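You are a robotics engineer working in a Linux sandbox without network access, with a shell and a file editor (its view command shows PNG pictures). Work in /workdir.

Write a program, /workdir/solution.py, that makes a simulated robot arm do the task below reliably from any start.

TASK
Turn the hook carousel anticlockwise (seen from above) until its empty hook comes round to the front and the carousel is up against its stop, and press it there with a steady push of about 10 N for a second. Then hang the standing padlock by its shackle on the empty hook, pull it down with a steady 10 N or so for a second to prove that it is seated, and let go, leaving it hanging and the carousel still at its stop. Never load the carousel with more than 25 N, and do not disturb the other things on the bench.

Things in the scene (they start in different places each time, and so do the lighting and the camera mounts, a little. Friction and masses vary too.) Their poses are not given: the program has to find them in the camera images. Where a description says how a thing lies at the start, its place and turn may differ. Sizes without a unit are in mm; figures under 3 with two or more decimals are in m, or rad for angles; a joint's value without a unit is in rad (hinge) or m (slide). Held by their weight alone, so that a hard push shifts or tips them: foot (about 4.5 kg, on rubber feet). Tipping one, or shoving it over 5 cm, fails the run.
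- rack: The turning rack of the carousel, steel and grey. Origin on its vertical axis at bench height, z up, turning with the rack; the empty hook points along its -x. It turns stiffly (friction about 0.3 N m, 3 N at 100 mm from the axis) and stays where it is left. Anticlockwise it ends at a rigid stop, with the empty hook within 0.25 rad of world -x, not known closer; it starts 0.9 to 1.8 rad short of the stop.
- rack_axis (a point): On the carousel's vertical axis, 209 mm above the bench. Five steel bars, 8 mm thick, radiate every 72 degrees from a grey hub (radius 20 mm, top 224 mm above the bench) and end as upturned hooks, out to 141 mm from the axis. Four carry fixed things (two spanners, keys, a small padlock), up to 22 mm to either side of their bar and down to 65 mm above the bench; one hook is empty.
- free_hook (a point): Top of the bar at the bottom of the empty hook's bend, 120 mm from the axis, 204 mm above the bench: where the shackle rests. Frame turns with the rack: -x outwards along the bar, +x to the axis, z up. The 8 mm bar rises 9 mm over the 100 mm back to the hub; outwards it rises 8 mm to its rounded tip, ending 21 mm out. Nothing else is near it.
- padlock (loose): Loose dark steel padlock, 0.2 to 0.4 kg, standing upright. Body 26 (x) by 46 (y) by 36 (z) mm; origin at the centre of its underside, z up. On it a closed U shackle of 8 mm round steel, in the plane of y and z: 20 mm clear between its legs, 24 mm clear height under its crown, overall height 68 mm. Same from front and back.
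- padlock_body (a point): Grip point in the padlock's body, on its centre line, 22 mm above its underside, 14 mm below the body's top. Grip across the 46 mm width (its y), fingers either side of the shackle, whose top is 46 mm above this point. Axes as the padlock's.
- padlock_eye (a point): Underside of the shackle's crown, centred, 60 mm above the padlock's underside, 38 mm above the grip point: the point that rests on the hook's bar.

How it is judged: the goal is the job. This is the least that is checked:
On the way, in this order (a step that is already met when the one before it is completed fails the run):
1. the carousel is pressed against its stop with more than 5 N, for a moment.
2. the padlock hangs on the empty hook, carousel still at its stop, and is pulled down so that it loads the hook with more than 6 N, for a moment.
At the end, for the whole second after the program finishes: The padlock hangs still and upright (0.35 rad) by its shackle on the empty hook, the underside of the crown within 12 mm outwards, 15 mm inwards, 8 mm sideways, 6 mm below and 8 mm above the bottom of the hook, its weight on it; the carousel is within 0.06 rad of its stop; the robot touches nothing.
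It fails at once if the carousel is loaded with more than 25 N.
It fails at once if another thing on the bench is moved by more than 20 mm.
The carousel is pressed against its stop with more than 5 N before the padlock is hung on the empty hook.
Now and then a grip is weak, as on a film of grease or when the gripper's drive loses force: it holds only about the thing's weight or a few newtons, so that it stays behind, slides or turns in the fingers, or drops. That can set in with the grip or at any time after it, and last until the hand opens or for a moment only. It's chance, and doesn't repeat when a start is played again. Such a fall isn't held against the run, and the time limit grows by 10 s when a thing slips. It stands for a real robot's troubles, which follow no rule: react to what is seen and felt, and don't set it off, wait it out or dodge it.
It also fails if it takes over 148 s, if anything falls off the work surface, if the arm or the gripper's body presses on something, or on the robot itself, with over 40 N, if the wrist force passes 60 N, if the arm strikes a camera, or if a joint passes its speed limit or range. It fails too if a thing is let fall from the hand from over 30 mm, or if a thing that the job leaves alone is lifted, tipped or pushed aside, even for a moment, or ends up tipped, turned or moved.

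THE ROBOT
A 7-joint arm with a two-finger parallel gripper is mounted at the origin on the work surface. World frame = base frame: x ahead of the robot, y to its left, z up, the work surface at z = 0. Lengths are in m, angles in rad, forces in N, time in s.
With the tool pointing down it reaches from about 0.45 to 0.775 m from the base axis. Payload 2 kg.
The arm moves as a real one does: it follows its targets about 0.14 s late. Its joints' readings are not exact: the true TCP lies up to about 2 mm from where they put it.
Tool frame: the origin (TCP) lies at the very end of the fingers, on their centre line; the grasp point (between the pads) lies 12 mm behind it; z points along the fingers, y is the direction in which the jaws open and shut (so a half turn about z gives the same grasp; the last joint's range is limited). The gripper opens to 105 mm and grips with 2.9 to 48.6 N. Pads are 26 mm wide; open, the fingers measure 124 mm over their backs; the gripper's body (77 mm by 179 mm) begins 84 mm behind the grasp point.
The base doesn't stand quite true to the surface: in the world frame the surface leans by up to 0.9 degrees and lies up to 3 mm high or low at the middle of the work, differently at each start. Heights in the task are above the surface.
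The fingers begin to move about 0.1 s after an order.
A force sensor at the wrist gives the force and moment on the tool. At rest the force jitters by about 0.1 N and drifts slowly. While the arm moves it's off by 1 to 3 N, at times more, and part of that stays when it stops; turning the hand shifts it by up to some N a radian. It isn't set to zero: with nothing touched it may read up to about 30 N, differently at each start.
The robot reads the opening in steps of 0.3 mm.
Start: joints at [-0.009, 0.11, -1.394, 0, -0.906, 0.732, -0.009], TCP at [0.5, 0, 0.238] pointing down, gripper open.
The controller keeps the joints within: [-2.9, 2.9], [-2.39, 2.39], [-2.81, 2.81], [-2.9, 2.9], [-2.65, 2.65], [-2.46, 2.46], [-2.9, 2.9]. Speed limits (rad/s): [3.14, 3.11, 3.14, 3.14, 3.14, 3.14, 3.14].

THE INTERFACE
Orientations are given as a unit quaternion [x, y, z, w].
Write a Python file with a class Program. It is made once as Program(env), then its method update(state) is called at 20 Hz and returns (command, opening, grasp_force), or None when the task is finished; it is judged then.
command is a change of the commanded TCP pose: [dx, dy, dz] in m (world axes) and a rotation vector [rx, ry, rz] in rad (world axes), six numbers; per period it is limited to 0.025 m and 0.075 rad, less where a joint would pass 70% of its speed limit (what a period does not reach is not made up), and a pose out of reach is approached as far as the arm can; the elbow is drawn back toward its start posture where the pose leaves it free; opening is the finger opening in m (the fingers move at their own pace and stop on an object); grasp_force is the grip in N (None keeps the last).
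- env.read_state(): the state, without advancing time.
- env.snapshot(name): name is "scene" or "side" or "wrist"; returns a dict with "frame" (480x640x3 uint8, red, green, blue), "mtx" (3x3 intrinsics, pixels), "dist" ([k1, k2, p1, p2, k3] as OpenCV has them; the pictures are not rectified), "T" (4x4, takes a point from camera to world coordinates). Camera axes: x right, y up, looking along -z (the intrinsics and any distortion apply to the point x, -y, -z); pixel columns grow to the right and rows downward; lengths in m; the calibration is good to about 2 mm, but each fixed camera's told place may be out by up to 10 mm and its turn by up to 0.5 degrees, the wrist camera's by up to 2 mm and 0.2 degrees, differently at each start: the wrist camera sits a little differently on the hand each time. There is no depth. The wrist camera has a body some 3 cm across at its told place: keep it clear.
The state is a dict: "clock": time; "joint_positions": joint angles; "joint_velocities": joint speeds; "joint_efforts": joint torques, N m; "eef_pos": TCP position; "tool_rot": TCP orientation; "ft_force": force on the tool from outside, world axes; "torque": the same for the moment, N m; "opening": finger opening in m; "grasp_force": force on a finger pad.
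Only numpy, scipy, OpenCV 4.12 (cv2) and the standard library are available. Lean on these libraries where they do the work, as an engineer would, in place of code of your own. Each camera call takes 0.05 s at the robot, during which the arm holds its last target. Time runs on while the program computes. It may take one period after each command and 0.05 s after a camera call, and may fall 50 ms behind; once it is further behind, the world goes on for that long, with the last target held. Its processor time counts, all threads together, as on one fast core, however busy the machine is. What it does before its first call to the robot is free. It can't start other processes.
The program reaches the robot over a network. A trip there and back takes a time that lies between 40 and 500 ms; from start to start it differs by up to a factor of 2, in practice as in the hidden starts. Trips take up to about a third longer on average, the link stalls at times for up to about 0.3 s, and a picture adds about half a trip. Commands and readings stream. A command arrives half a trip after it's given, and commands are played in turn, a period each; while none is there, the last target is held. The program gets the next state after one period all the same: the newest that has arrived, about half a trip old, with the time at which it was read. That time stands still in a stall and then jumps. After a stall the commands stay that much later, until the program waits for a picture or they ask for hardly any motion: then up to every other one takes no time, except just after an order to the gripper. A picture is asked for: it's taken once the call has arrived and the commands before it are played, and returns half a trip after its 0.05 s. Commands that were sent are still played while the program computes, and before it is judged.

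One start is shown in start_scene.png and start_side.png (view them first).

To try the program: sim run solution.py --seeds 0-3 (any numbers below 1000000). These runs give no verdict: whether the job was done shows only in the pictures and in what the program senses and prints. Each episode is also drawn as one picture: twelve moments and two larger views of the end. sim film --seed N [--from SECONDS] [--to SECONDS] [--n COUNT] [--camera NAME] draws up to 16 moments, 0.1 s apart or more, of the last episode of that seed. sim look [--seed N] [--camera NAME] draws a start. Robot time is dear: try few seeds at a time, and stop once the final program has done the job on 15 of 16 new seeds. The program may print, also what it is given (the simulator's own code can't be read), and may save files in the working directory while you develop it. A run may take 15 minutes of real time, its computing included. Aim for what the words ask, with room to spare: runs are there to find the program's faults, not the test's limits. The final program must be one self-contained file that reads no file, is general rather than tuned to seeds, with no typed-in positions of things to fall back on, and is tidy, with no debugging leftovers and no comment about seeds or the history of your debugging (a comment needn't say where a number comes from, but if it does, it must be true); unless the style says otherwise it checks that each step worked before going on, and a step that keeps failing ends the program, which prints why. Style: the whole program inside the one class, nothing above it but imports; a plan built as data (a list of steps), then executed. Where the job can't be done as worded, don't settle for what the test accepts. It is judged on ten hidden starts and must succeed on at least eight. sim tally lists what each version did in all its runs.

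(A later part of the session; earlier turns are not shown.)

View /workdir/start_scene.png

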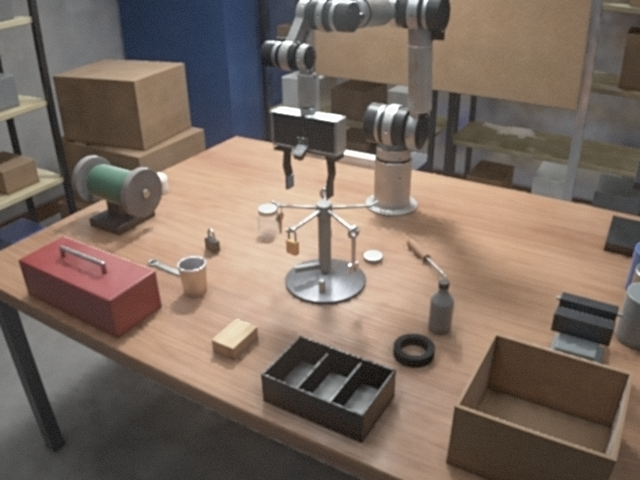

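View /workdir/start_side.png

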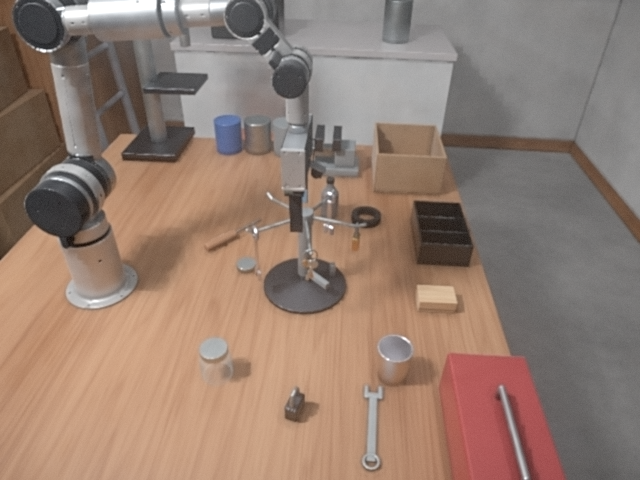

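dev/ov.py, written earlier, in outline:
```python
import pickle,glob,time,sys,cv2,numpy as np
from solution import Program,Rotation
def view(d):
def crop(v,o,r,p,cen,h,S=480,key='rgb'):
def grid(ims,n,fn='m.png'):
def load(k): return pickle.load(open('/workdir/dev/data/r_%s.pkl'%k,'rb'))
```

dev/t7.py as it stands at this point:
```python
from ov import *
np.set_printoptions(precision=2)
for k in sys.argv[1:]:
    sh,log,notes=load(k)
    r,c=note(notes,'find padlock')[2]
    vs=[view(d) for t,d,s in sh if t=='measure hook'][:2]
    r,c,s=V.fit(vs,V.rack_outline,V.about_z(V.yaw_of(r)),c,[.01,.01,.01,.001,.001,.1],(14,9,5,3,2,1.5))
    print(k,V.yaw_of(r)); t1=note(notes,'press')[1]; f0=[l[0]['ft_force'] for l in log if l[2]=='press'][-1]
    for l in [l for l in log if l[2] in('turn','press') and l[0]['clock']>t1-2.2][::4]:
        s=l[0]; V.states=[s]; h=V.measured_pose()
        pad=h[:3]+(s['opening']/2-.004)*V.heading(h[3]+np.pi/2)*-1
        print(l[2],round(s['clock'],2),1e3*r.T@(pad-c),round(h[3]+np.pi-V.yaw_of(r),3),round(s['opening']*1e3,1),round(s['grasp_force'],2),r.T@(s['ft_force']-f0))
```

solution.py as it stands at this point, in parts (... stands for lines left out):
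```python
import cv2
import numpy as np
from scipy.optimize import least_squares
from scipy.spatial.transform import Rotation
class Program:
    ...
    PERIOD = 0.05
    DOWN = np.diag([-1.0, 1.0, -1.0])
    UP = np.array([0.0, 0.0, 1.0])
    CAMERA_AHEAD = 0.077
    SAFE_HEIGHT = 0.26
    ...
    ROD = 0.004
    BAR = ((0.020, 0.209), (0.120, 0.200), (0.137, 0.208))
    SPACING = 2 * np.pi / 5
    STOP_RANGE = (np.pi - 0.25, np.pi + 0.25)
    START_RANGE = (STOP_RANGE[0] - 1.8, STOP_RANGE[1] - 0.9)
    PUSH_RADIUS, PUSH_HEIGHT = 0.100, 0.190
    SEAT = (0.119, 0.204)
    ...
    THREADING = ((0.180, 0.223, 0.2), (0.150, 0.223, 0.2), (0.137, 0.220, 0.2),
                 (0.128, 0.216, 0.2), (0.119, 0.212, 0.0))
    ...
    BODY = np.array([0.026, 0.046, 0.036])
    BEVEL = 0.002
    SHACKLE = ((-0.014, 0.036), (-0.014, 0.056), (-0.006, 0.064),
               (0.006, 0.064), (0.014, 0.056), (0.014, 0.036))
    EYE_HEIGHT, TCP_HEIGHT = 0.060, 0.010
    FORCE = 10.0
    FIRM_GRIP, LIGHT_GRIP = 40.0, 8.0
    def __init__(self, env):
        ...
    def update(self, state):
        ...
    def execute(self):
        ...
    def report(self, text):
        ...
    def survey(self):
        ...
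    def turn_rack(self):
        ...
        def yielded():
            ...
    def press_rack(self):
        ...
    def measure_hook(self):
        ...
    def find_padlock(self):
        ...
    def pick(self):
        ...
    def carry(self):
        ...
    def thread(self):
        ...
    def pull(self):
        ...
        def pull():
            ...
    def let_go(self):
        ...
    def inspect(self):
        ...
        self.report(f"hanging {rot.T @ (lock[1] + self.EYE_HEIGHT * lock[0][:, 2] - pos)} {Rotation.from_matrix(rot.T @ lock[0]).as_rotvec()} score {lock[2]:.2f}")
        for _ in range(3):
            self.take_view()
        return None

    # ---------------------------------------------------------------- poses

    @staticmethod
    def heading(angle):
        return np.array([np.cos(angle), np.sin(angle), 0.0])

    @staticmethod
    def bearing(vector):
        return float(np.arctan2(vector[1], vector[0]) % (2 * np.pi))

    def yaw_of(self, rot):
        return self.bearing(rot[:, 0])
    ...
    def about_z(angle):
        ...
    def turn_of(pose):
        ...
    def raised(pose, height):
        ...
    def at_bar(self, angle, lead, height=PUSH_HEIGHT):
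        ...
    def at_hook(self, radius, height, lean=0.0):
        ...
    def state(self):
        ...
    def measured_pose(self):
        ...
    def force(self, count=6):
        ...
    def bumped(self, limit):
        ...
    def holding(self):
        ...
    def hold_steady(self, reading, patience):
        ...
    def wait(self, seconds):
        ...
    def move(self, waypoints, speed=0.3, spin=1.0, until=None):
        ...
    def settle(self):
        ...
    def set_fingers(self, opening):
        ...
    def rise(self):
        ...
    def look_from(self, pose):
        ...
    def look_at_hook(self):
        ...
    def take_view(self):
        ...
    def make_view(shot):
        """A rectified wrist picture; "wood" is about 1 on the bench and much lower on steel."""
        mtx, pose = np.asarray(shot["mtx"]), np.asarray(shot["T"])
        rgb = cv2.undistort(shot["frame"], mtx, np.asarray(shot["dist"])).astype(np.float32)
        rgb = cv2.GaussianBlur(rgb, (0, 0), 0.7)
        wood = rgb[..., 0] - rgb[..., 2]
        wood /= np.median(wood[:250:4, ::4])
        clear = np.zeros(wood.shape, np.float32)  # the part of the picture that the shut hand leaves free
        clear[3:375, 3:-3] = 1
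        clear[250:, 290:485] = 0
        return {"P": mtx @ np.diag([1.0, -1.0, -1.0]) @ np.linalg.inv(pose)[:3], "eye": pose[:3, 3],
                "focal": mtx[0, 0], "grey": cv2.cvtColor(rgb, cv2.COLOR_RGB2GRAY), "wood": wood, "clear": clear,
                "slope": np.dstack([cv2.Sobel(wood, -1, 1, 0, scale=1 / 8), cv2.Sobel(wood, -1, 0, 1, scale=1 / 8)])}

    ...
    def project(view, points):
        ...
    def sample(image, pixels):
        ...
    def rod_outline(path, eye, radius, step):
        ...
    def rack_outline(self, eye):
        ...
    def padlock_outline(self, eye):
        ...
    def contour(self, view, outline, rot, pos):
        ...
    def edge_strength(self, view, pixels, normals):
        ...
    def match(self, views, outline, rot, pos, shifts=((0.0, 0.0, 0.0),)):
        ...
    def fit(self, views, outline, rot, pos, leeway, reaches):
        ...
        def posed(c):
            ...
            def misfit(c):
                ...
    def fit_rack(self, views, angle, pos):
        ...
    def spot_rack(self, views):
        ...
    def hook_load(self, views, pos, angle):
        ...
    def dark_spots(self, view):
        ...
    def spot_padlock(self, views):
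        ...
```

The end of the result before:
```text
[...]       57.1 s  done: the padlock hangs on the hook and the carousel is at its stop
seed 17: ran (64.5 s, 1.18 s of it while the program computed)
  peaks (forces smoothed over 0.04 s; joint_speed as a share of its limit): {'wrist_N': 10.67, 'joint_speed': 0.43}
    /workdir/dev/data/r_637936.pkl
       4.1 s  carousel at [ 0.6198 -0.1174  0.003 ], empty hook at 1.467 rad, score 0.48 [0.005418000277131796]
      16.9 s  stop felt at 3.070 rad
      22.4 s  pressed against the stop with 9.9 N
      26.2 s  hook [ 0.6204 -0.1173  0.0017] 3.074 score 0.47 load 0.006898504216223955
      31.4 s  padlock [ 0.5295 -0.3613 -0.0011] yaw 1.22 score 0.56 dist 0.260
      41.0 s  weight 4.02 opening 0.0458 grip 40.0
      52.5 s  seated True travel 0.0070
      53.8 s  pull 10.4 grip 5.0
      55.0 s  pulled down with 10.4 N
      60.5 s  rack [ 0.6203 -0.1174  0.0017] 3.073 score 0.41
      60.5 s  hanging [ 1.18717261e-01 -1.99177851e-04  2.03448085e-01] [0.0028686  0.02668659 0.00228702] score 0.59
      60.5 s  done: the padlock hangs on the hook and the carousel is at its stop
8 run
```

```bash
cd /workdir/dev; sed -i 's/\*-1$//; s/\[::4\]/[::5]/' t7.py; python3 t7.py 380532 111627 122040 | cut -c1-110; python3 plot.py data/r_198780.pkl 36 44; cat > t10.py <<'E'
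from ov import *
sh,log,notes=load(122040)
vs=[view(d) for t,d,s in sh if t in('survey','measure hook')]
V.spot_padlock(vs); ims=[]
for v in vs:
    im=v['rgb'][...,::-1].copy()
    for s in V.dark_spots(v): cv2.circle(im,np.rint(V.project(v,s+[0,0,.02])).astype(int).tolist(),4,(0,255,0))
    ims.append(im)
grid(ims,2)
E
python3 t10.py
```

View /workdir/dev/m.png

View /workdir/dev/p.png

```text
380532 2.9360182896986324
turn 15.36 [ 98.76 -24.95 191.13] -0.187 32.0 1.49 [ 0.73 -3.51  1.42]
turn 15.62 [100.38 -15.36 191.15] -0.095 32.0 1.39 [ 0.86 -3.16  2.  ]
turn 15.87 [100.48  -8.9  190.67] -0.055 32.0 1.57 [ 1.3  -3.22  2.46]
turn 16.11 [100.38  -6.18 190.51] -0.023 32.8 3.62 [ 2.   -7.79  1.39]
turn 16.36 [100.29  -6.28 190.46] 0.012 39.7 3.56 [ 1.27 -7.61  1.11]
turn 16.62 [100.11  -6.69 190.44] 0.047 47.6 3.57 [ 1.18 -7.66  0.07]
turn 16.87 [100.06  -6.77 190.47] 0.062 50.9 3.57 [ 0.82 -7.31  0.37]
turn 17.12 [100.07  -6.77 190.44] 0.063 50.9 3.58 [ 0.51 -7.24  0.12]
turn 17.36 [100.05  -6.78 190.45] 0.063 50.9 3.58 [ 0.61 -7.44  0.19]
press 17.61 [100.06  -6.77 190.46] 0.063 50.9 3.58 [ 0.64 -7.39  0.04]
press 17.87 [100.05  -6.78 190.43] 0.063 50.9 3.58 [ 0.57 -7.2   0.14]
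press 18.11 [100.8   -8.37 190.3 ] 0.062 56.3 0.0 [ 0.1   0.3  -0.01]
press 18.37 [100.72  -8.35 190.28] 0.061 56.8 0.0 [-0.06 -0.21 -0.14]
press 18.62 [100.64  -8.37 190.29] 0.059 56.8 0.0 [-0.02 -0.26 -0.16]
press 18.87 [101.25 -11.54 190.26] -0.015 56.8 0.0 [-0.68  0.06  0.57]
press 19.12 [101.37 -13.42 190.19] -0.053 49.9 0.0 [ 0.05 -0.24  0.07]
press 19.35 [100.55 -11.02 190.28] -0.052 40.2 0.0 [-0.    0.01  0.09]
press 19.61 [100.08 -11.66 190.39] -0.052 39.9 0.0 [-0.26  0.1   0.28]
press 19.86 [100.15 -11.71 190.44] -0.052 39.9 0.0 [-0.11  0.2  -0.04]
press 20.12 [100.1  -11.71 190.46] -0.052 39.9 0.0 [-0.35 -0.05 -0.06]
press 20.37 [100.12 -11.73 190.45] -0.052 39.9 0.0 [-0.13 -0.03  0.08]
press 20.62 [100.25  -6.21 190.54] -0.05 27.1 3.03 [ 1.08 -6.15 -2.26]
press 20.87 [100.27  -6.19 190.53] -0.05 26.9 3.02 [ 0.9  -6.27 -2.54]
press 21.11 [100.29  -1.53 190.58] -0.049 16.4 4.7 [ 1.1  -9.58 -3.52]
press 21.37 [100.26  -1.41 190.61] -0.049 16.1 5.01 [  1.03 -10.05  -3.73]
press 21.62 [100.27  -1.4  190.59] -0.049 16.1 5.01 [  1.01 -10.06  -3.75]
press 21.87 [100.27  -1.4  190.59] -0.049 16.1 5.01 [  0.96 -10.02  -3.73]
press 22.12 [100.27  -1.4  190.6 ] -0.049 16.1 5.01 [  1.11 -10.35  -3.6 ]
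press 22.36 [100.27  -1.39 190.57] -0.049 16.1 5.01 [  1.11 -10.06  -3.66]
press 22.62 [100.24  -1.4  190.63] -0.049 16.1 5.01 [  1.07 -10.03  -3.69]
press 22.87 [100.08  -4.65 190.61] -0.05 23.3 0.0 [-0.19  0.12  0.01]
111627 2.9425677108831936
turn 12.73 [100.94 -14.51 191.02] -0.103 32.0 1.39 [ 2.04 -3.29 -0.65]
turn 12.98 [100.6   -9.02 191.11] -0.063 32.0 1.41 [ 2.28 -3.02 -0.84]
turn 13.22 [100.41  -4.87 191.15] -0.031 32.0 1.41 [ 2.55 -3.1  -0.55]
turn 13.48 [100.29  -2.81 191.14] 0.006 32.3 3.59 [ 2.23 -7.79 -2.93]
turn 13.72 [100.13  -3.06 191.17] 0.04 38.7 3.53 [ 2.   -7.27 -3.15]
turn 13.98 [100.05  -3.47 191.16] 0.076 46.6 3.52 [ 1.93 -7.37 -3.54]
turn 14.22 [ 99.99  -3.52 191.17] 0.088 49.4 3.53 [ 1.8  -7.12 -3.43]
turn 14.48 [ 99.98  -3.53 191.19] 0.089 49.4 3.53 [ 1.62 -7.26 -3.37]
turn 14.73 [ 99.99  -3.53 191.17] 0.089 49.4 3.54 [ 1.57 -7.09 -3.64]
press 14.98 [100.    -3.52 191.17] 0.089 49.4 3.54 [ 1.47 -7.27 -3.61]
press 15.23 [ 99.98  -3.5  191.17] 0.089 49.4 3.54 [ 1.41 -7.33 -3.52]
press 15.48 [100.39  -5.56 191.3 ] 0.088 55.0 0.0 [0.23 0.32 0.11]
press 15.73 [100.47  -5.48 191.31] 0.087 55.3 0.0 [ 0.07  0.09 -0.19]
press 15.98 [ 99.93  -6.   191.33] 0.056 55.3 0.0 [-0.27  0.7   0.18]
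press 16.23 [101.73 -12.37 191.11] -0.009 55.3 0.0 [ 0.02 -0.46 -0.33]
press 16.48 [101.84  -7.58 190.81] -0.014 40.2 0.0 [ 0.08 -0.22 -0.23]
press 16.73 [101.14  -8.12 191.02] -0.012 39.9 0.0 [ 0.   -0.02 -0.06]
press 16.98 [100.66  -8.47 191.16] -0.012 39.9 0.0 [-0.07  0.32 -0.09]
press 17.23 [100.51  -8.55 191.2 ] -0.012 39.9 0.0 [ 0.11  0.47 -0.12]
press 17.48 [100.45  -8.57 191.22] -0.012 39.9 0.0 [-0.08  0.41 -0.12]
press 17.73 [100.73  -3.74 191.21] -0.012 30.5 0.0 [ 0.03 -0.04 -0.1 ]
press 17.98 [100.65  -2.67 191.27] -0.011 26.9 2.99 [ 1.64 -5.83 -1.21]
press 18.23 [100.63   0.3  191.27] -0.011 20.5 3.51 [ 1.08 -6.55 -3.08]
press 18.48 [100.55   2.38 191.29] -0.011 16.1 4.06 [ 1.03 -8.04 -3.78]
press 18.73 [100.54   2.4  191.29] -0.011 16.1 4.12 [ 1.28 -8.34 -3.9 ]
press 18.98 [100.56   2.38 191.26] -0.011 16.1 4.12 [ 1.35 -8.1  -3.89]
press 19.23 [100.58   2.37 191.25] -0.011 16.1 4.12 [ 1.09 -8.31 -3.9 ]
press 19.48 [100.56   2.38 191.27] -0.011 16.1 4.12 [ 1.16 -8.18 -3.98]
press 19.73 [100.56   2.39 191.27] -0.011 16.1 4.12 [ 1.22 -8.23 -3.86]
press 19.98 [100.55   2.38 191.29] -0.011 16.1 4.12 [ 1.12 -8.11 -3.77]
122040 3.0254168848928207
turn 15.26 [ 98.89  -8.78 190.19] -0.1 32.0 1.67 [ 0.79 -3.45  2.99]
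turn 15.52 [ 99.12  -5.68 190.21] -0.064 32.0 1.64 [ 0.17 -3.49  1.13]
turn 15.76 [ 99.28  -2.35 190.24] -0.03 32.0 1.61 [-1.3  -3.08  0.28]
turn 16.0 [ 99.26  -0.79 190.19] 0.004 32.5 3.63 [-3.23 -7.47 -1.42]
turn 16.27 [ 99.26  -0.95 190.19] 0.041 39.9 3.72 [-5.47 -7.21 -2.02]
turn 16.5 [ 99.29  -1.27 190.2 ] 0.073 47.1 3.92 [-8.64 -7.77 -2.61]
turn 16.76 [ 99.74  -1.51 190.31] 0.1 53.5 4.06 [-9.3  -7.87 -1.98]
turn 17.01 [ 99.86  -1.61 190.31] 0.103 54.0 4.06 [-8.55 -7.85 -1.27]
turn 17.26 [ 99.88  -1.6  190.29] 0.103 54.0 4.06 [-8.75 -8.05 -1.23]
press 17.5 [ 99.89  -1.6  190.27] 0.103 54.0 4.07 [-8.75 -8.08 -1.48]
press 17.77 [ 99.86  -1.61 190.31] 0.103 54.0 4.07 [-8.51 -7.94 -1.32]
press 18.02 [100.53  -2.32 190.25] 0.105 56.1 0.07 [0.54 0.27 0.13]
press 18.26 [101.18  -3.27 190.38] 0.103 59.9 0.0 [-0.35  0.37 -0.12]
press 18.49 [100.66  -3.24 190.14] 0.103 59.9 0.0 [-0.06  0.14  0.1 ]
press 18.76 [100.24  -2.62 190.2 ] 0.091 59.9 0.0 [-0.25  0.14  0.36]
press 19.01 [ 98.53  -8.51 190.15] 0.009 59.9 0.0 [ 0.07  0.41 -0.02]
press 19.25 [ 98.08  -7.56 190.13] -0.023 46.6 0.0 [0.19 0.21 0.16]
press 19.52 [ 99.21  -6.23 190.34] -0.022 39.9 0.0 [-0.06  0.31  0.26]
press 19.77 [ 99.73  -6.62 190.34] -0.021 39.9 0.0 [-0.02  0.06  0.07]
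press 19.99 [ 99.45  -6.22 190.33] -0.021 39.9 0.0 [-0.25  0.23  0.21]
press 20.26 [ 99.39  -6.24 190.31] -0.021 39.9 0.0 [0.02 0.45 0.44]
press 20.5 [ 99.35  -6.27 190.29] -0.021 39.9 0.0 [-0.22  0.18  0.14]
press 20.76 [ 99.44  -0.87 190.28] -0.021 28.7 3.02 [ 0.14 -6.11  0.18]
press 21.0 [ 99.43  -0.88 190.3 ] -0.02 27.4 3.0 [-0.59 -5.39 -0.14]
press 21.26 [ 99.4   -0.72 190.3 ] -0.019 26.1 4.98 [-0.48 -9.76 -0.35]
press 21.5 [ 99.46  -0.7  190.28] -0.019 25.9 5.0 [-0.32 -9.71  0.13]
press 21.51 [ 99.41  -0.72 190.3 ] -0.019 25.9 5.0 [-0.44 -9.8  -0.17]
press 22.02 [ 99.41  -0.75 190.3 ] -0.019 25.9 5.0 [-0.34 -9.75 -0.2 ]
press 22.25 [ 99.43  -0.73 190.31] -0.019 25.9 5.0 [-0.22 -9.84 -0.13]
press 22.51 [ 99.43  -0.71 190.29] -0.019 25.9 5.0 [-0.3  -9.66  0.08]
press 22.74 [ 99.44  -0.73 190.29] -0.019 25.9 5.0 [ -0.29 -10.07  -0.08]
press 23.01 [ 99.41  -0.73 190.3 ] -0.019 25.9 5.0 [-0.39 -9.62  0.1 ]
press 23.26 [ 99.32  -6.18 190.29] -0.019 37.4 0.0 [0. 0. 0.]
17 spots [(array([ 0.587,  0.352, -0.002]), 0.44), (array([ 0.354,  0.108, -0.001]), 0.48), (array([0.66 , 0.301, 0.   ]), 0.27)]
```

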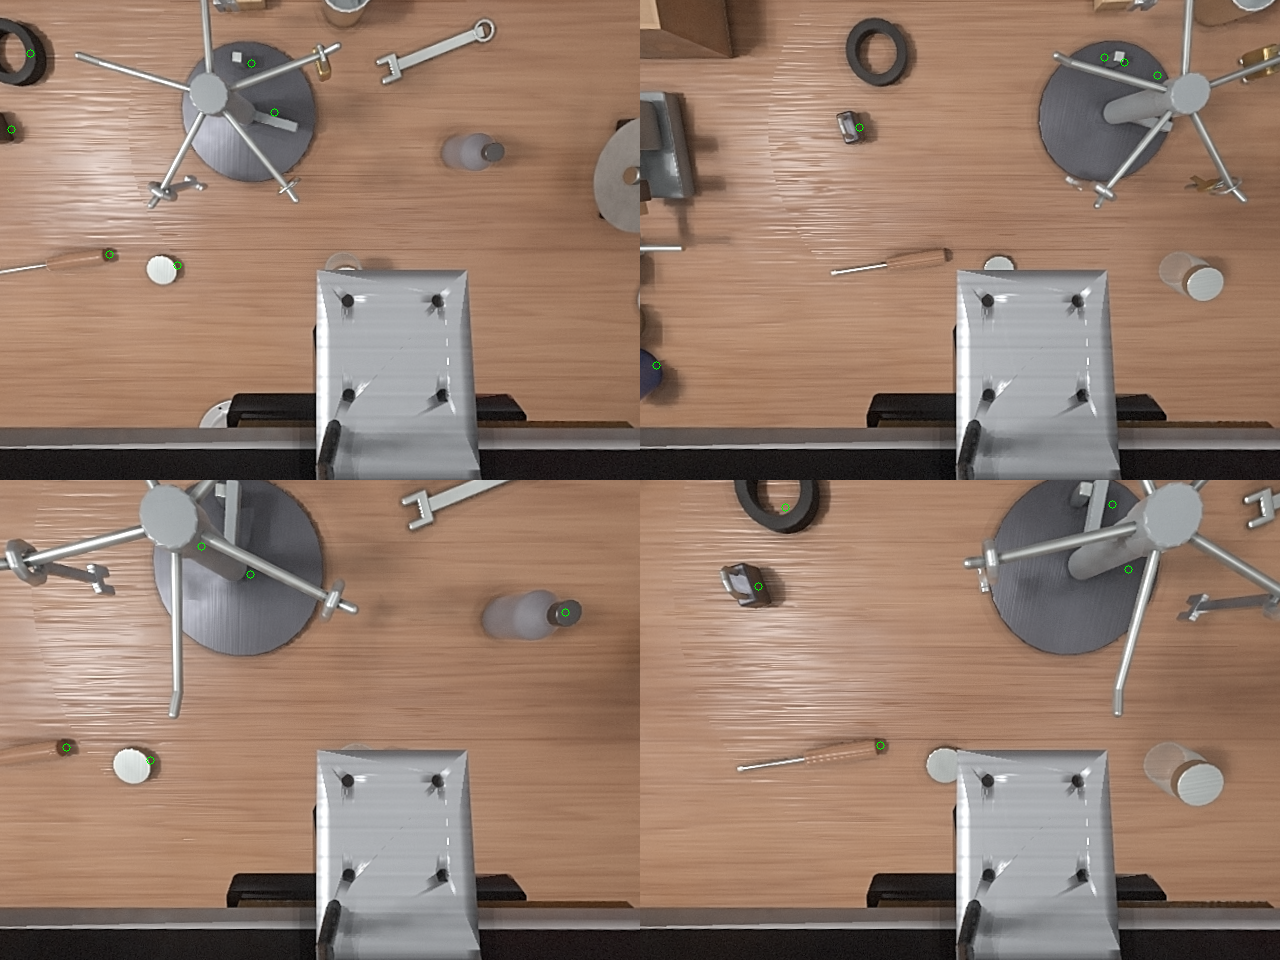

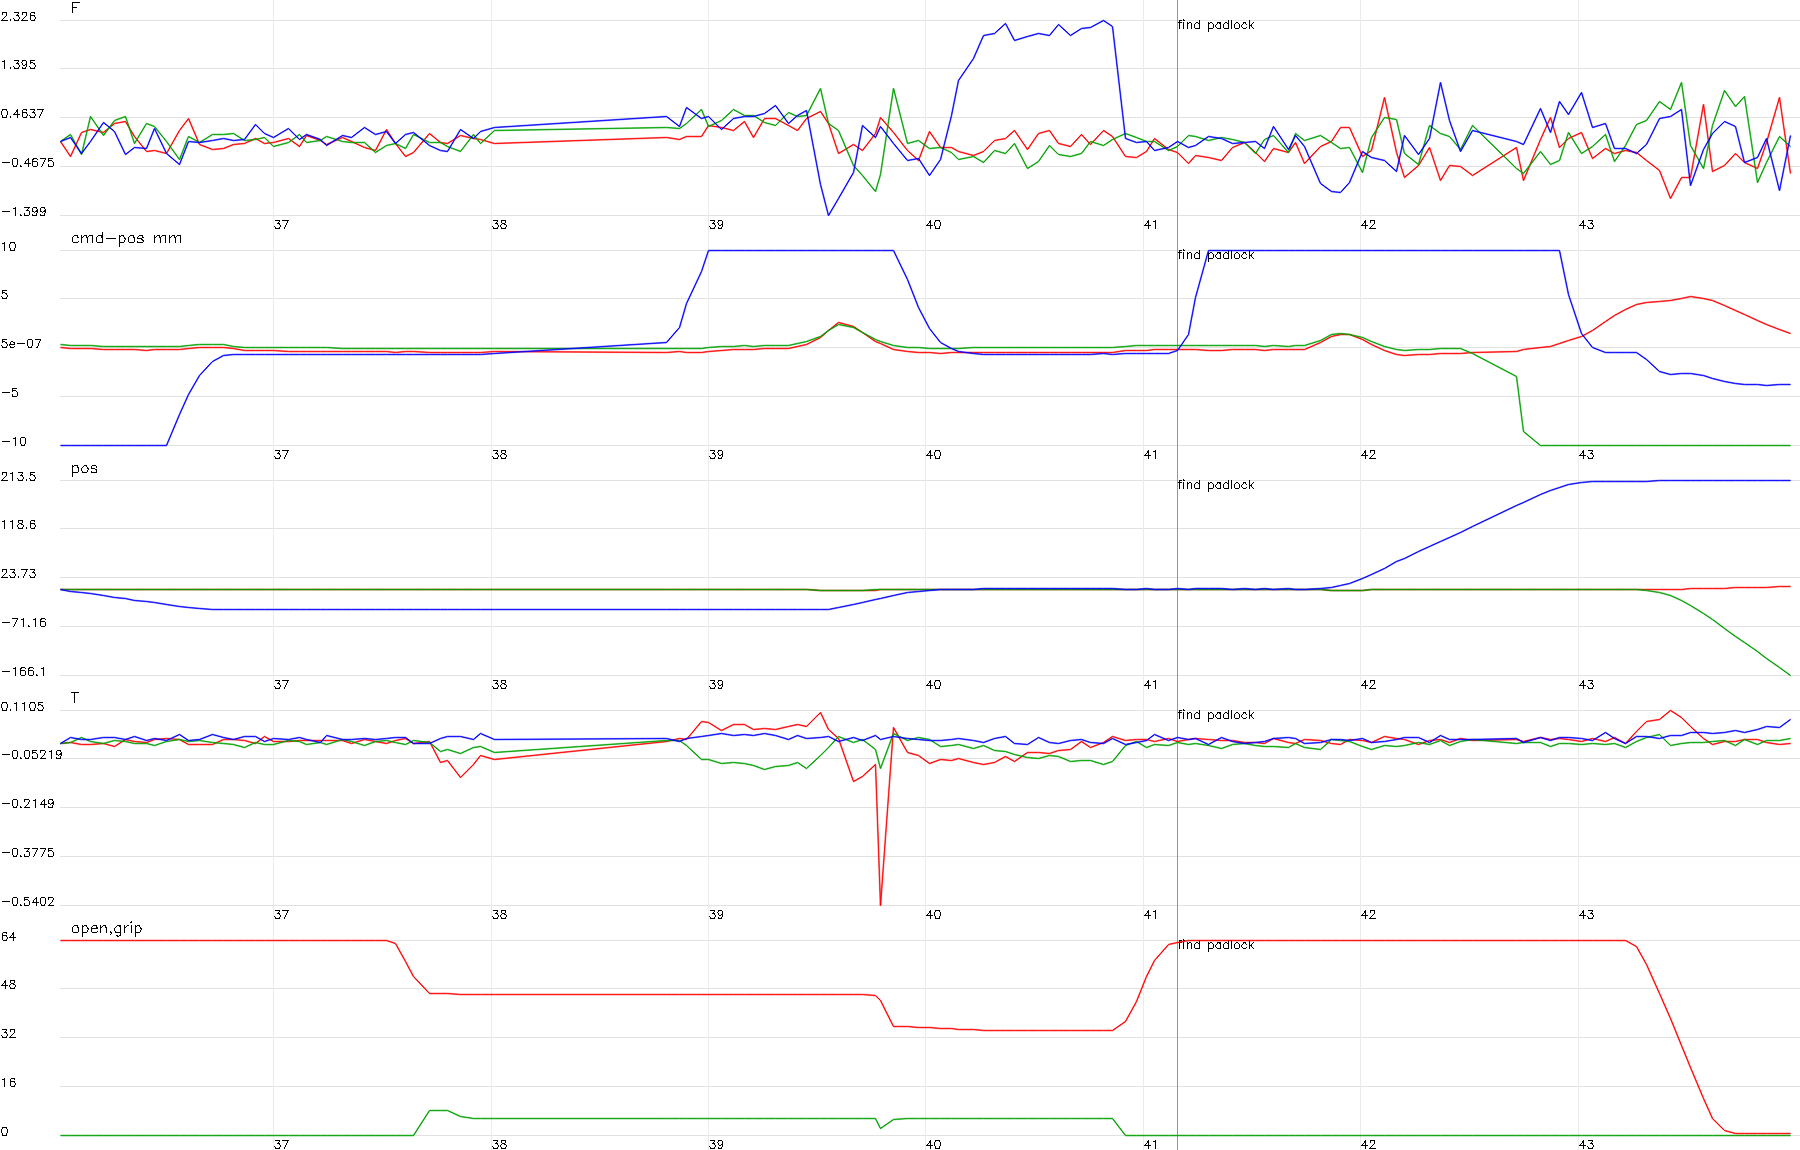

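```bash
cd /workdir/dev; cat > t11.py <<'E'
from ov import *
import inspect,textwrap
A=[];B=[]
files=sorted(glob.glob('data/r_*'))
for f in files:
    sh,log,notes=pickle.load(open(f,'rb'))
    a=[d for t,d,s in sh if t=='pick'][-1]; b=[d for t,d,s in sh if t=='carry'][-1]
    z=lambda d:cv2.resize(cv2.convertScaleAbs(d['frame'][245:365,285:327,::-1],alpha=1.4),None,fx=4,fy=4,interpolation=cv2.INTER_CUBIC)
    A.append(z(a));B.append(z(b))
grid(A+B,len(A))
src=textwrap.dedent(inspect.getsource(Program.make_view)).replace('@staticmethod','')
V.report=lambda t:print(t.replace('array','').replace(' ',''))
for K in (0.4,0.65):
    ns=dict(np=np,cv2=cv2); exec(src.replace('- rgb[..., 2]',f'- {K} * rgb[..., 2]'),ns); mv=ns['make_view']; print('K',K)
    for f in files:
        sh,log,notes=pickle.load(open(f,'rb'))
        V.spot_padlock([mv(d) for t,d,s in sh if t in('survey','measure hook')][-4:])
E
python3 t11.py
```

View /workdir/dev/m.png

```text
K 0.4
29spots[(([0.465,-0.349,-0.003]),0.61),(([0.462,-0.335,-0.003]),0.4),(([0.692,0.288,-0.]),0.34)]
17spots[(([0.586,0.351,0.001]),0.6),(([0.585,0.335,-0.004]),0.43),(([0.663,0.294,0.]),0.33)]
30spots[(([0.416,0.308,0.004]),0.59),(([0.755,-0.023,0.006]),0.34),(([0.755,-0.022,0.007]),0.34)]
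17spots[(([0.458,0.398,-0.001]),0.63),(([0.37,0.065,0.001]),0.31),(([0.681,0.331,0.001]),0.3)]
27spots[(([0.449,0.364,0.003]),0.69),(([0.449,0.363,0.003]),0.69),(([0.742,-0.147,0.]),0.24)]
22spots[(([0.522,-0.292,0.004]),0.62),(([0.522,-0.292,0.004]),0.62),(([0.294,0.186,0.005]),0.26)]
23spots[(([0.498,0.248,0.002]),0.59),(([0.681,0.315,-0.001]),0.33),(([0.538,0.006,-0.008]),0.26)]
18spots[(([0.59,-0.273,0.001]),0.6),(([0.59,-0.273,0.001]),0.6),(([0.59,-0.272,0.]),0.59)]
32spots[(([0.66,0.318,-0.005]),0.32),(([0.376,0.116,-0.001]),0.27),(([0.384,0.12,-0.012]),0.26)]
22spots[(([0.529,-0.36,0.001]),0.62),(([0.531,-0.118,-0.]),0.3),(([0.703,0.281,-0.002]),0.27)]
33spots[(([0.388,-0.249,-0.]),0.64),(([0.406,0.051,0.]),0.27),(([0.611,-0.001,-0.013]),0.3)]
K 0.65
29spots[(([0.465,-0.349,-0.003]),0.61),(([0.462,-0.335,-0.003]),0.39),(([0.692,0.288,0.]),0.34)]
17spots[(([0.586,0.351,0.]),0.58),(([0.585,0.336,-0.004]),0.41),(([0.663,0.294,-0.001]),0.32)]
30spots[(([0.416,0.308,0.004]),0.6),(([0.755,-0.023,0.005]),0.33),(([0.521,-0.459,0.]),0.31)]
17spots[(([0.458,0.398,-0.001]),0.64),(([0.366,0.07,0.]),0.31),(([0.681,0.331,-0.]),0.29)]
27spots[(([0.449,0.363,0.003]),0.7),(([0.449,0.363,0.003]),0.7),(([0.445,0.002,-0.016]),0.27)]
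22spots[(([0.522,-0.293,0.003]),0.61),(([0.522,-0.293,0.004]),0.61),(([0.467,0.417,0.021]),0.28)]
23spots[(([0.498,0.248,0.003]),0.61),(([0.682,0.315,-0.001]),0.33),(([0.539,0.006,-0.01]),0.27)]
18spots[(([0.59,-0.273,0.002]),0.58),(([0.59,-0.273,0.001]),0.58),(([0.59,-0.272,0.]),0.57)]
32spots[(([0.662,0.317,-0.006]),0.37),(([0.376,0.117,-0.]),0.29),(([0.381,0.12,-0.008]),0.26)]
22spots[(([0.529,-0.36,0.001]),0.62),(([0.531,-0.118,0.]),0.3),(([0.703,0.281,-0.002]),0.28)]
33spots[(([0.388,-0.249,-0.]),0.64),(([0.611,-0.001,-0.013]),0.31),(([0.405,0.05,-0.]),0.26)]
```

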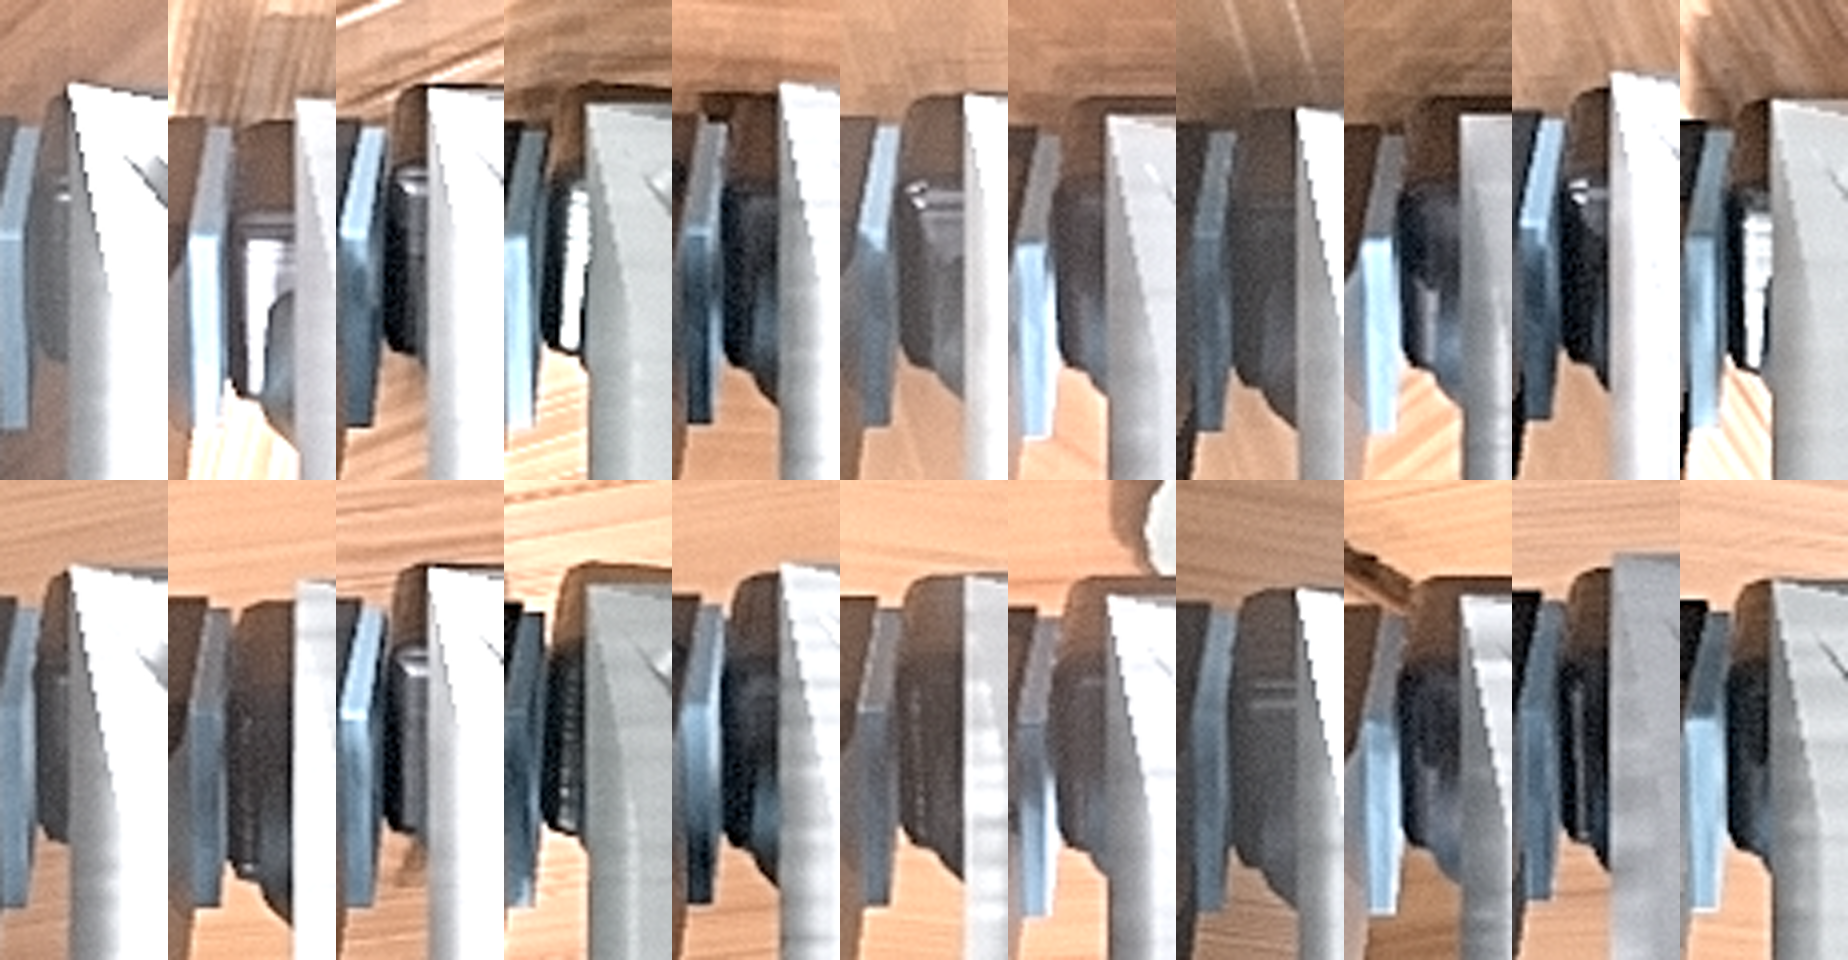

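```bash
cd /workdir/dev; cat > kin.py <<'E'
from ov import *
from scipy.optimize import least_squares
R=Rotation
def fk(q,p,full=False):
    d1,a2,e3,a3,e5,a5,e6,a6,y1,y2,y3=p
    ax=[(0,0,1),(0,1,0),(0,-1,0),(0,0,1),(0,-1,0),(0,1,0),(0,0,1)]
    off=[(0,0,0),(0,0,d1),(0,y1,a2),(e3,0,0),(0,y2,a3),(e5,0,a5),(e6,y3,0)]
    M=np.eye(3);t=np.zeros(3);P=[]
    for a,o,x in zip(ax,off,q):
        t=t+M@o;P.append(t);M=M@R.from_rotvec(np.array(a)*x).as_matrix()
    t=t+M@[0,0,a6]
    return (t,M,P) if full else (t,M)
if __name__=='__main__':
    S=[l[0] for f in glob.glob('data/r_*')[:5] for l in pickle.load(open(f,'rb'))[1][::25]]
    def res(x):
        p=np.r_[x,0,0]; return np.concatenate([fk(s['joint_positions'],p)[0]-s['eef_pos'] for s in S])
    r=least_squares(res,[.3,.4,0,.4,0,.1,0,.3,0]);print(r.x,np.abs(r.fun).max())
    s=S[40];print(fk(s['joint_positions'],np.r_[r.x,0,0])[1].T@R.from_quat(s['tool_rot']).as_matrix())
    Q=np.array([s['joint_positions'] for s in S]);print(Q.min(0),Q.max(0))
    print(np.linalg.lstsq(np.c_[Q[:,[1,2,4,5]]].T@Q[:,[1,2,4,5]],np.zeros(4),rcond=None)[3])
    for s in S[::12]: print(s['joint_positions'],s['eef_pos'])
E
python3 kin.py
```

```text
[ 0.2706  0.3552 -0.0001  0.386  -0.      0.1135 -0.      0.3266  0.0045] 0.0005951359543027446
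[[ 1. -0. -0.]
 [ 0.  1. -0.]
 [ 0.  0.  1.]]
[-0.8301 -0.4061 -1.8393 -0.0775 -1.109   0.4363 -1.8301] [ 0.9227  0.7471 -0.7723  0.0747 -0.6232  1.1332  2.0577]
[778.5818  17.605    8.4719   0.0347]
[-0.0089  0.1107 -1.3946  0.0001 -0.9061  0.7318 -0.0089] [0.4997 0.0001 0.2379]
[-0.2609  0.2235 -1.373   0.0032 -0.8456  0.6966 -0.3157] [ 0.522  -0.1334  0.1936]
[-0.613   0.5615 -1.1816 -0.0006 -0.6948  0.703  -1.8301] [ 0.5285 -0.3666  0.092 ]
[-0.2231  0.1764 -1.4959  0.0001 -0.8423  0.6241 -0.1553] [ 0.5022 -0.1093  0.1628]
[ 0.2436  0.252  -0.9275  0.0001 -0.8944  1.0641  0.8255] [0.5288 0.136  0.3806]
[-0.0933  0.1492 -1.4572 -0.0004 -0.8675  0.666   0.0417] [ 0.5076 -0.0432  0.1925]
[ 0.4152  0.3471 -1.0803  0.0004 -0.8365  0.8763  0.1451] [0.5387 0.2425 0.2608]
[-0.0789  0.174  -1.4676  0.0077 -0.9414  0.7572  0.038 ] [ 0.4416 -0.0272  0.1768]
[-0.0089  0.1107 -1.3946  0.     -0.9061  0.7317 -0.0089] [0.4997 0.     0.2379]
[ 0.232   0.1207 -1.4964  0.0027 -0.8702  0.6474  0.2251] [0.4851 0.1203 0.1888]
[ 0.6323  0.2494 -1.5683  0.0004 -0.784   0.5393  1.0247] [0.4172 0.3114 0.0966]
[ 0.175  -0.0557 -1.4935  0.0075 -1.0008  0.7485 -0.06  ] [0.4136 0.0808 0.2637]
[ 0.3319  0.1919 -0.8767  0.0001 -0.9384  1.1332  0.3315] [0.4802 0.1702 0.4306]
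[-0.0494 -0.0593 -1.6568 -0.0005 -0.9322  0.6104  0.1082] [ 0.4303 -0.017   0.1955]
[ 0.6736  0.4407 -1.4401 -0.0011 -0.7156  0.543   0.6359] [0.4498 0.3642 0.0505]
[ 0.5587 -0.0365 -1.6606  0.0315 -0.9495  0.6232  0.5569] [0.343  0.2353 0.1833]
[-0.0203 -0.1242 -1.5554 -0.0002 -0.9963  0.7132  0.1342] [ 0.4129 -0.004   0.2645]
[ 0.1721 -0.1022 -1.7045 -0.0012 -0.9437  0.5944  0.1252] [0.4069 0.0747 0.1914]
[-0.7516  0.2947 -1.1415  0.0005 -0.8555  0.8488 -0.5819] [ 0.4206 -0.3867  0.2609]
[ 0.1683 -0.0629 -1.7352  0.0025 -0.9448  0.5931  0.0372] [0.3897 0.0718 0.162 ]
```

```bash
cd /workdir/dev; cat > kin2.py <<'E'
from kin import *
p=[0.2706,0.3552,0,0.386,0,0.1135,0,0.3266,0.0045,0,0]
q0=np.array([-0.009,0.11,-1.394,0,-0.906,0.732,-0.009])
ax=np.array([(0,0,1),(0,1,0),(0,-1,0),(0,0,1),(0,-1,0),(0,1,0),(0,0,1)])
def jac(q):
    t,M,P=fk(q,p,True);J=[];A=np.eye(3)
    for a,x,o in zip(ax,q,P):
        w=A@a;J.append(np.r_[np.cross(w,t-o),w]);A=A@R.from_rotvec(a*x).as_matrix()
    return t,M,np.array(J).T
def go(q,a,b,n=25):
    g=0
    for u in np.linspace(0,1,n):
        c=a+(b-a)*u;Mt=R.from_euler('ZYX',c[3:]).as_matrix()@V.DOWN; qq=q
        for i in range(2):
            t,M,J=jac(q);e=np.r_[c[:3]-t,R.from_matrix(Mt@M.T).as_rotvec()];Ji=np.linalg.pinv(J,1e-3)
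            q=q+Ji@e+(np.eye(7)-Ji@J)@(q0-q)*.2
        g=max(g,np.abs(q-qq).max())
    return q,g,np.linalg.norm(e)
np.set_printoptions(precision=2)
for r in (.35,.45,.6,.7):
  for yaw in (0,.8,1.57,2.2):
    for pit in (-.8,.8):
        a=np.array([.5,0,.238,0,0,0]);b=np.array([r,0,.2,yaw,0,0]);c=np.array([r,0,.02,yaw,pit,0])
        q,_,_=go(q0,a,b);q,g,e=go(q,b,c);w=fk(q,p,True)[2][5]
        print(r,yaw,pit,q,'gain %.2f err %.3f wrist r %.2f d %.2f'%(g*25,e,np.hypot(*w[:2]),np.linalg.norm(w-[0,0,.27])))
E
python3 kin2.py
```

```text
0.35 0 -0.8 [-0.21 -1.26 -2.94  0.24 -0.82 -0.14 -0.34] gain 3.60 err 0.003 wrist r 0.12 d 0.12
0.35 0 0.8 [-0.01  0.7  -1.37 -0.01 -0.94  0.94 -0.01] gain 1.08 err 0.000 wrist r 0.58 d 0.58
0.35 0.8 -0.8 [-0.94 -0.18 -2.55  0.89 -0.55  0.59 -2.29] gain 2.06 err 0.002 wrist r 0.25 d 0.25
0.35 0.8 0.8 [ 0.36  0.6  -1.53 -0.32 -0.92  0.83 -0.37] gain 1.07 err 0.000 wrist r 0.54 d 0.54
0.35 1.57 -0.8 [-0.71  0.34 -1.96  0.58 -0.83  0.63 -2.53] gain 1.16 err 0.001 wrist r 0.42 d 0.42
0.35 1.57 0.8 [ 0.69  0.35 -1.94 -0.59 -0.87  0.59 -0.62] gain 1.13 err 0.001 wrist r 0.42 d 0.42
0.35 2.2 -0.8 [-0.44  0.57 -1.59  0.36 -0.93  0.78 -2.73] gain 1.09 err 0.000 wrist r 0.52 d 0.52
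0.35 2.2 0.8 [ 0.93  0.02 -2.38 -0.83 -0.84  0.36 -0.77] gain 1.82 err 0.002 wrist r 0.28 d 0.29
0.45 0 -0.8 [ 0.04 -0.4  -2.8   0.5   0.24  0.18 -0.48] gain 11.81 err 0.027 wrist r 0.21 d 0.22
0.45 0 0.8 [-0.01  0.92 -1.   -0.   -0.87  1.15 -0.01] gain 1.05 err 0.000 wrist r 0.68 d 0.68
0.45 0.8 -0.8 [-0.7   0.07 -2.33  1.03 -0.56  0.43 -2.21] gain 2.07 err 0.003 wrist r 0.33 d 0.33
0.45 0.8 0.8 [ 0.31  0.8  -1.21 -0.36 -0.87  0.98 -0.46] gain 0.99 err 0.000 wrist r 0.64 d 0.64
0.45 1.57 -0.8 [-0.59  0.52 -1.7   0.64 -0.84  0.63 -2.41] gain 0.97 err 0.001 wrist r 0.51 d 0.51
0.45 1.57 0.8 [ 0.57  0.52 -1.7  -0.65 -0.82  0.64 -0.74] gain 0.95 err 0.001 wrist r 0.51 d 0.51
0.45 2.2 -0.8 [-0.38  0.77 -1.27  0.41 -0.92  0.88 -2.63] gain 1.00 err 0.000 wrist r 0.62 d 0.62
0.45 2.2 0.8 [ 0.7   0.2  -2.18 -0.94 -0.75  0.34 -0.89] gain 1.79 err 0.002 wrist r 0.37 d 0.37
0.6 0 -0.8 [-0.1   0.08 -2.35  0.12  0.25  0.13 -0.19] gain 21.21 err 0.041 wrist r 0.37 d 0.37
0.6 0 0.8 [-0.01  1.4  -0.25 -0.   -0.42  1.87 -0.01] gain 2.36 err 0.001 wrist r 0.83 d 0.83
0.6 0.8 -0.8 [-0.5   0.39 -1.93  1.07 -0.6   0.3  -2.04] gain 2.02 err 0.003 wrist r 0.47 d 0.47
0.6 0.8 0.8 [ 0.25  1.17 -0.61 -0.44 -0.64  1.4  -0.61] gain 1.04 err 0.000 wrist r 0.78 d 0.78
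0.6 1.57 -0.8 [-0.46  0.81 -1.23  0.7  -0.82  0.72 -2.22] gain 0.83 err 0.001 wrist r 0.64 d 0.64
0.6 1.57 0.8 [ 0.44  0.8  -1.26 -0.71 -0.72  0.79 -0.93] gain 0.83 err 0.001 wrist r 0.64 d 0.64
0.6 2.2 -0.8 [-0.31  1.14 -0.66  0.49 -0.79  1.2  -2.46] gain 1.01 err 0.000 wrist r 0.76 d 0.76
0.6 2.2 0.8 [ 0.5   0.47 -1.81 -0.99 -0.65  0.37 -1.08] gain 1.66 err 0.002 wrist r 0.50 d 0.50
0.7 0 -0.8 [-0.01  0.37 -1.88 -0.27 -0.54 -0.46  0.26] gain 9.78 err 0.012 wrist r 0.47 d 0.47
0.7 0 0.8 [-0.    1.51 -0.12 -0.   -0.26  2.05 -0.01] gain 59.43 err 0.207 wrist r 0.85 d 0.85
0.7 0.8 -0.8 [-0.41  0.6  -1.63  1.03 -0.62  0.28 -1.88] gain 1.90 err 0.002 wrist r 0.56 d 0.56
0.7 0.8 0.8 [ 0.19  1.95  0.6  -0.6  -0.01  2.38 -0.91] gain 23.46 err 0.031 wrist r 0.82 d 0.82
0.7 1.57 -0.8 [-0.4   1.05 -0.84  0.72 -0.75  0.87 -2.07] gain 0.84 err 0.001 wrist r 0.74 d 0.74
0.7 1.57 0.8 [ 0.38  1.02 -0.89 -0.73 -0.61  0.97 -1.07] gain 0.84 err 0.001 wrist r 0.74 d 0.74
0.7 2.2 -0.8 [-0.25  1.51 -0.09  0.57 -0.29  1.84 -2.29] gain 4.34 err 0.010 wrist r 0.85 d 0.85
0.7 2.2 0.8 [ 0.4   0.66 -1.52 -0.97 -0.58  0.43 -1.23] gain 1.53 err 0.002 wrist r 0.59 d 0.59
```

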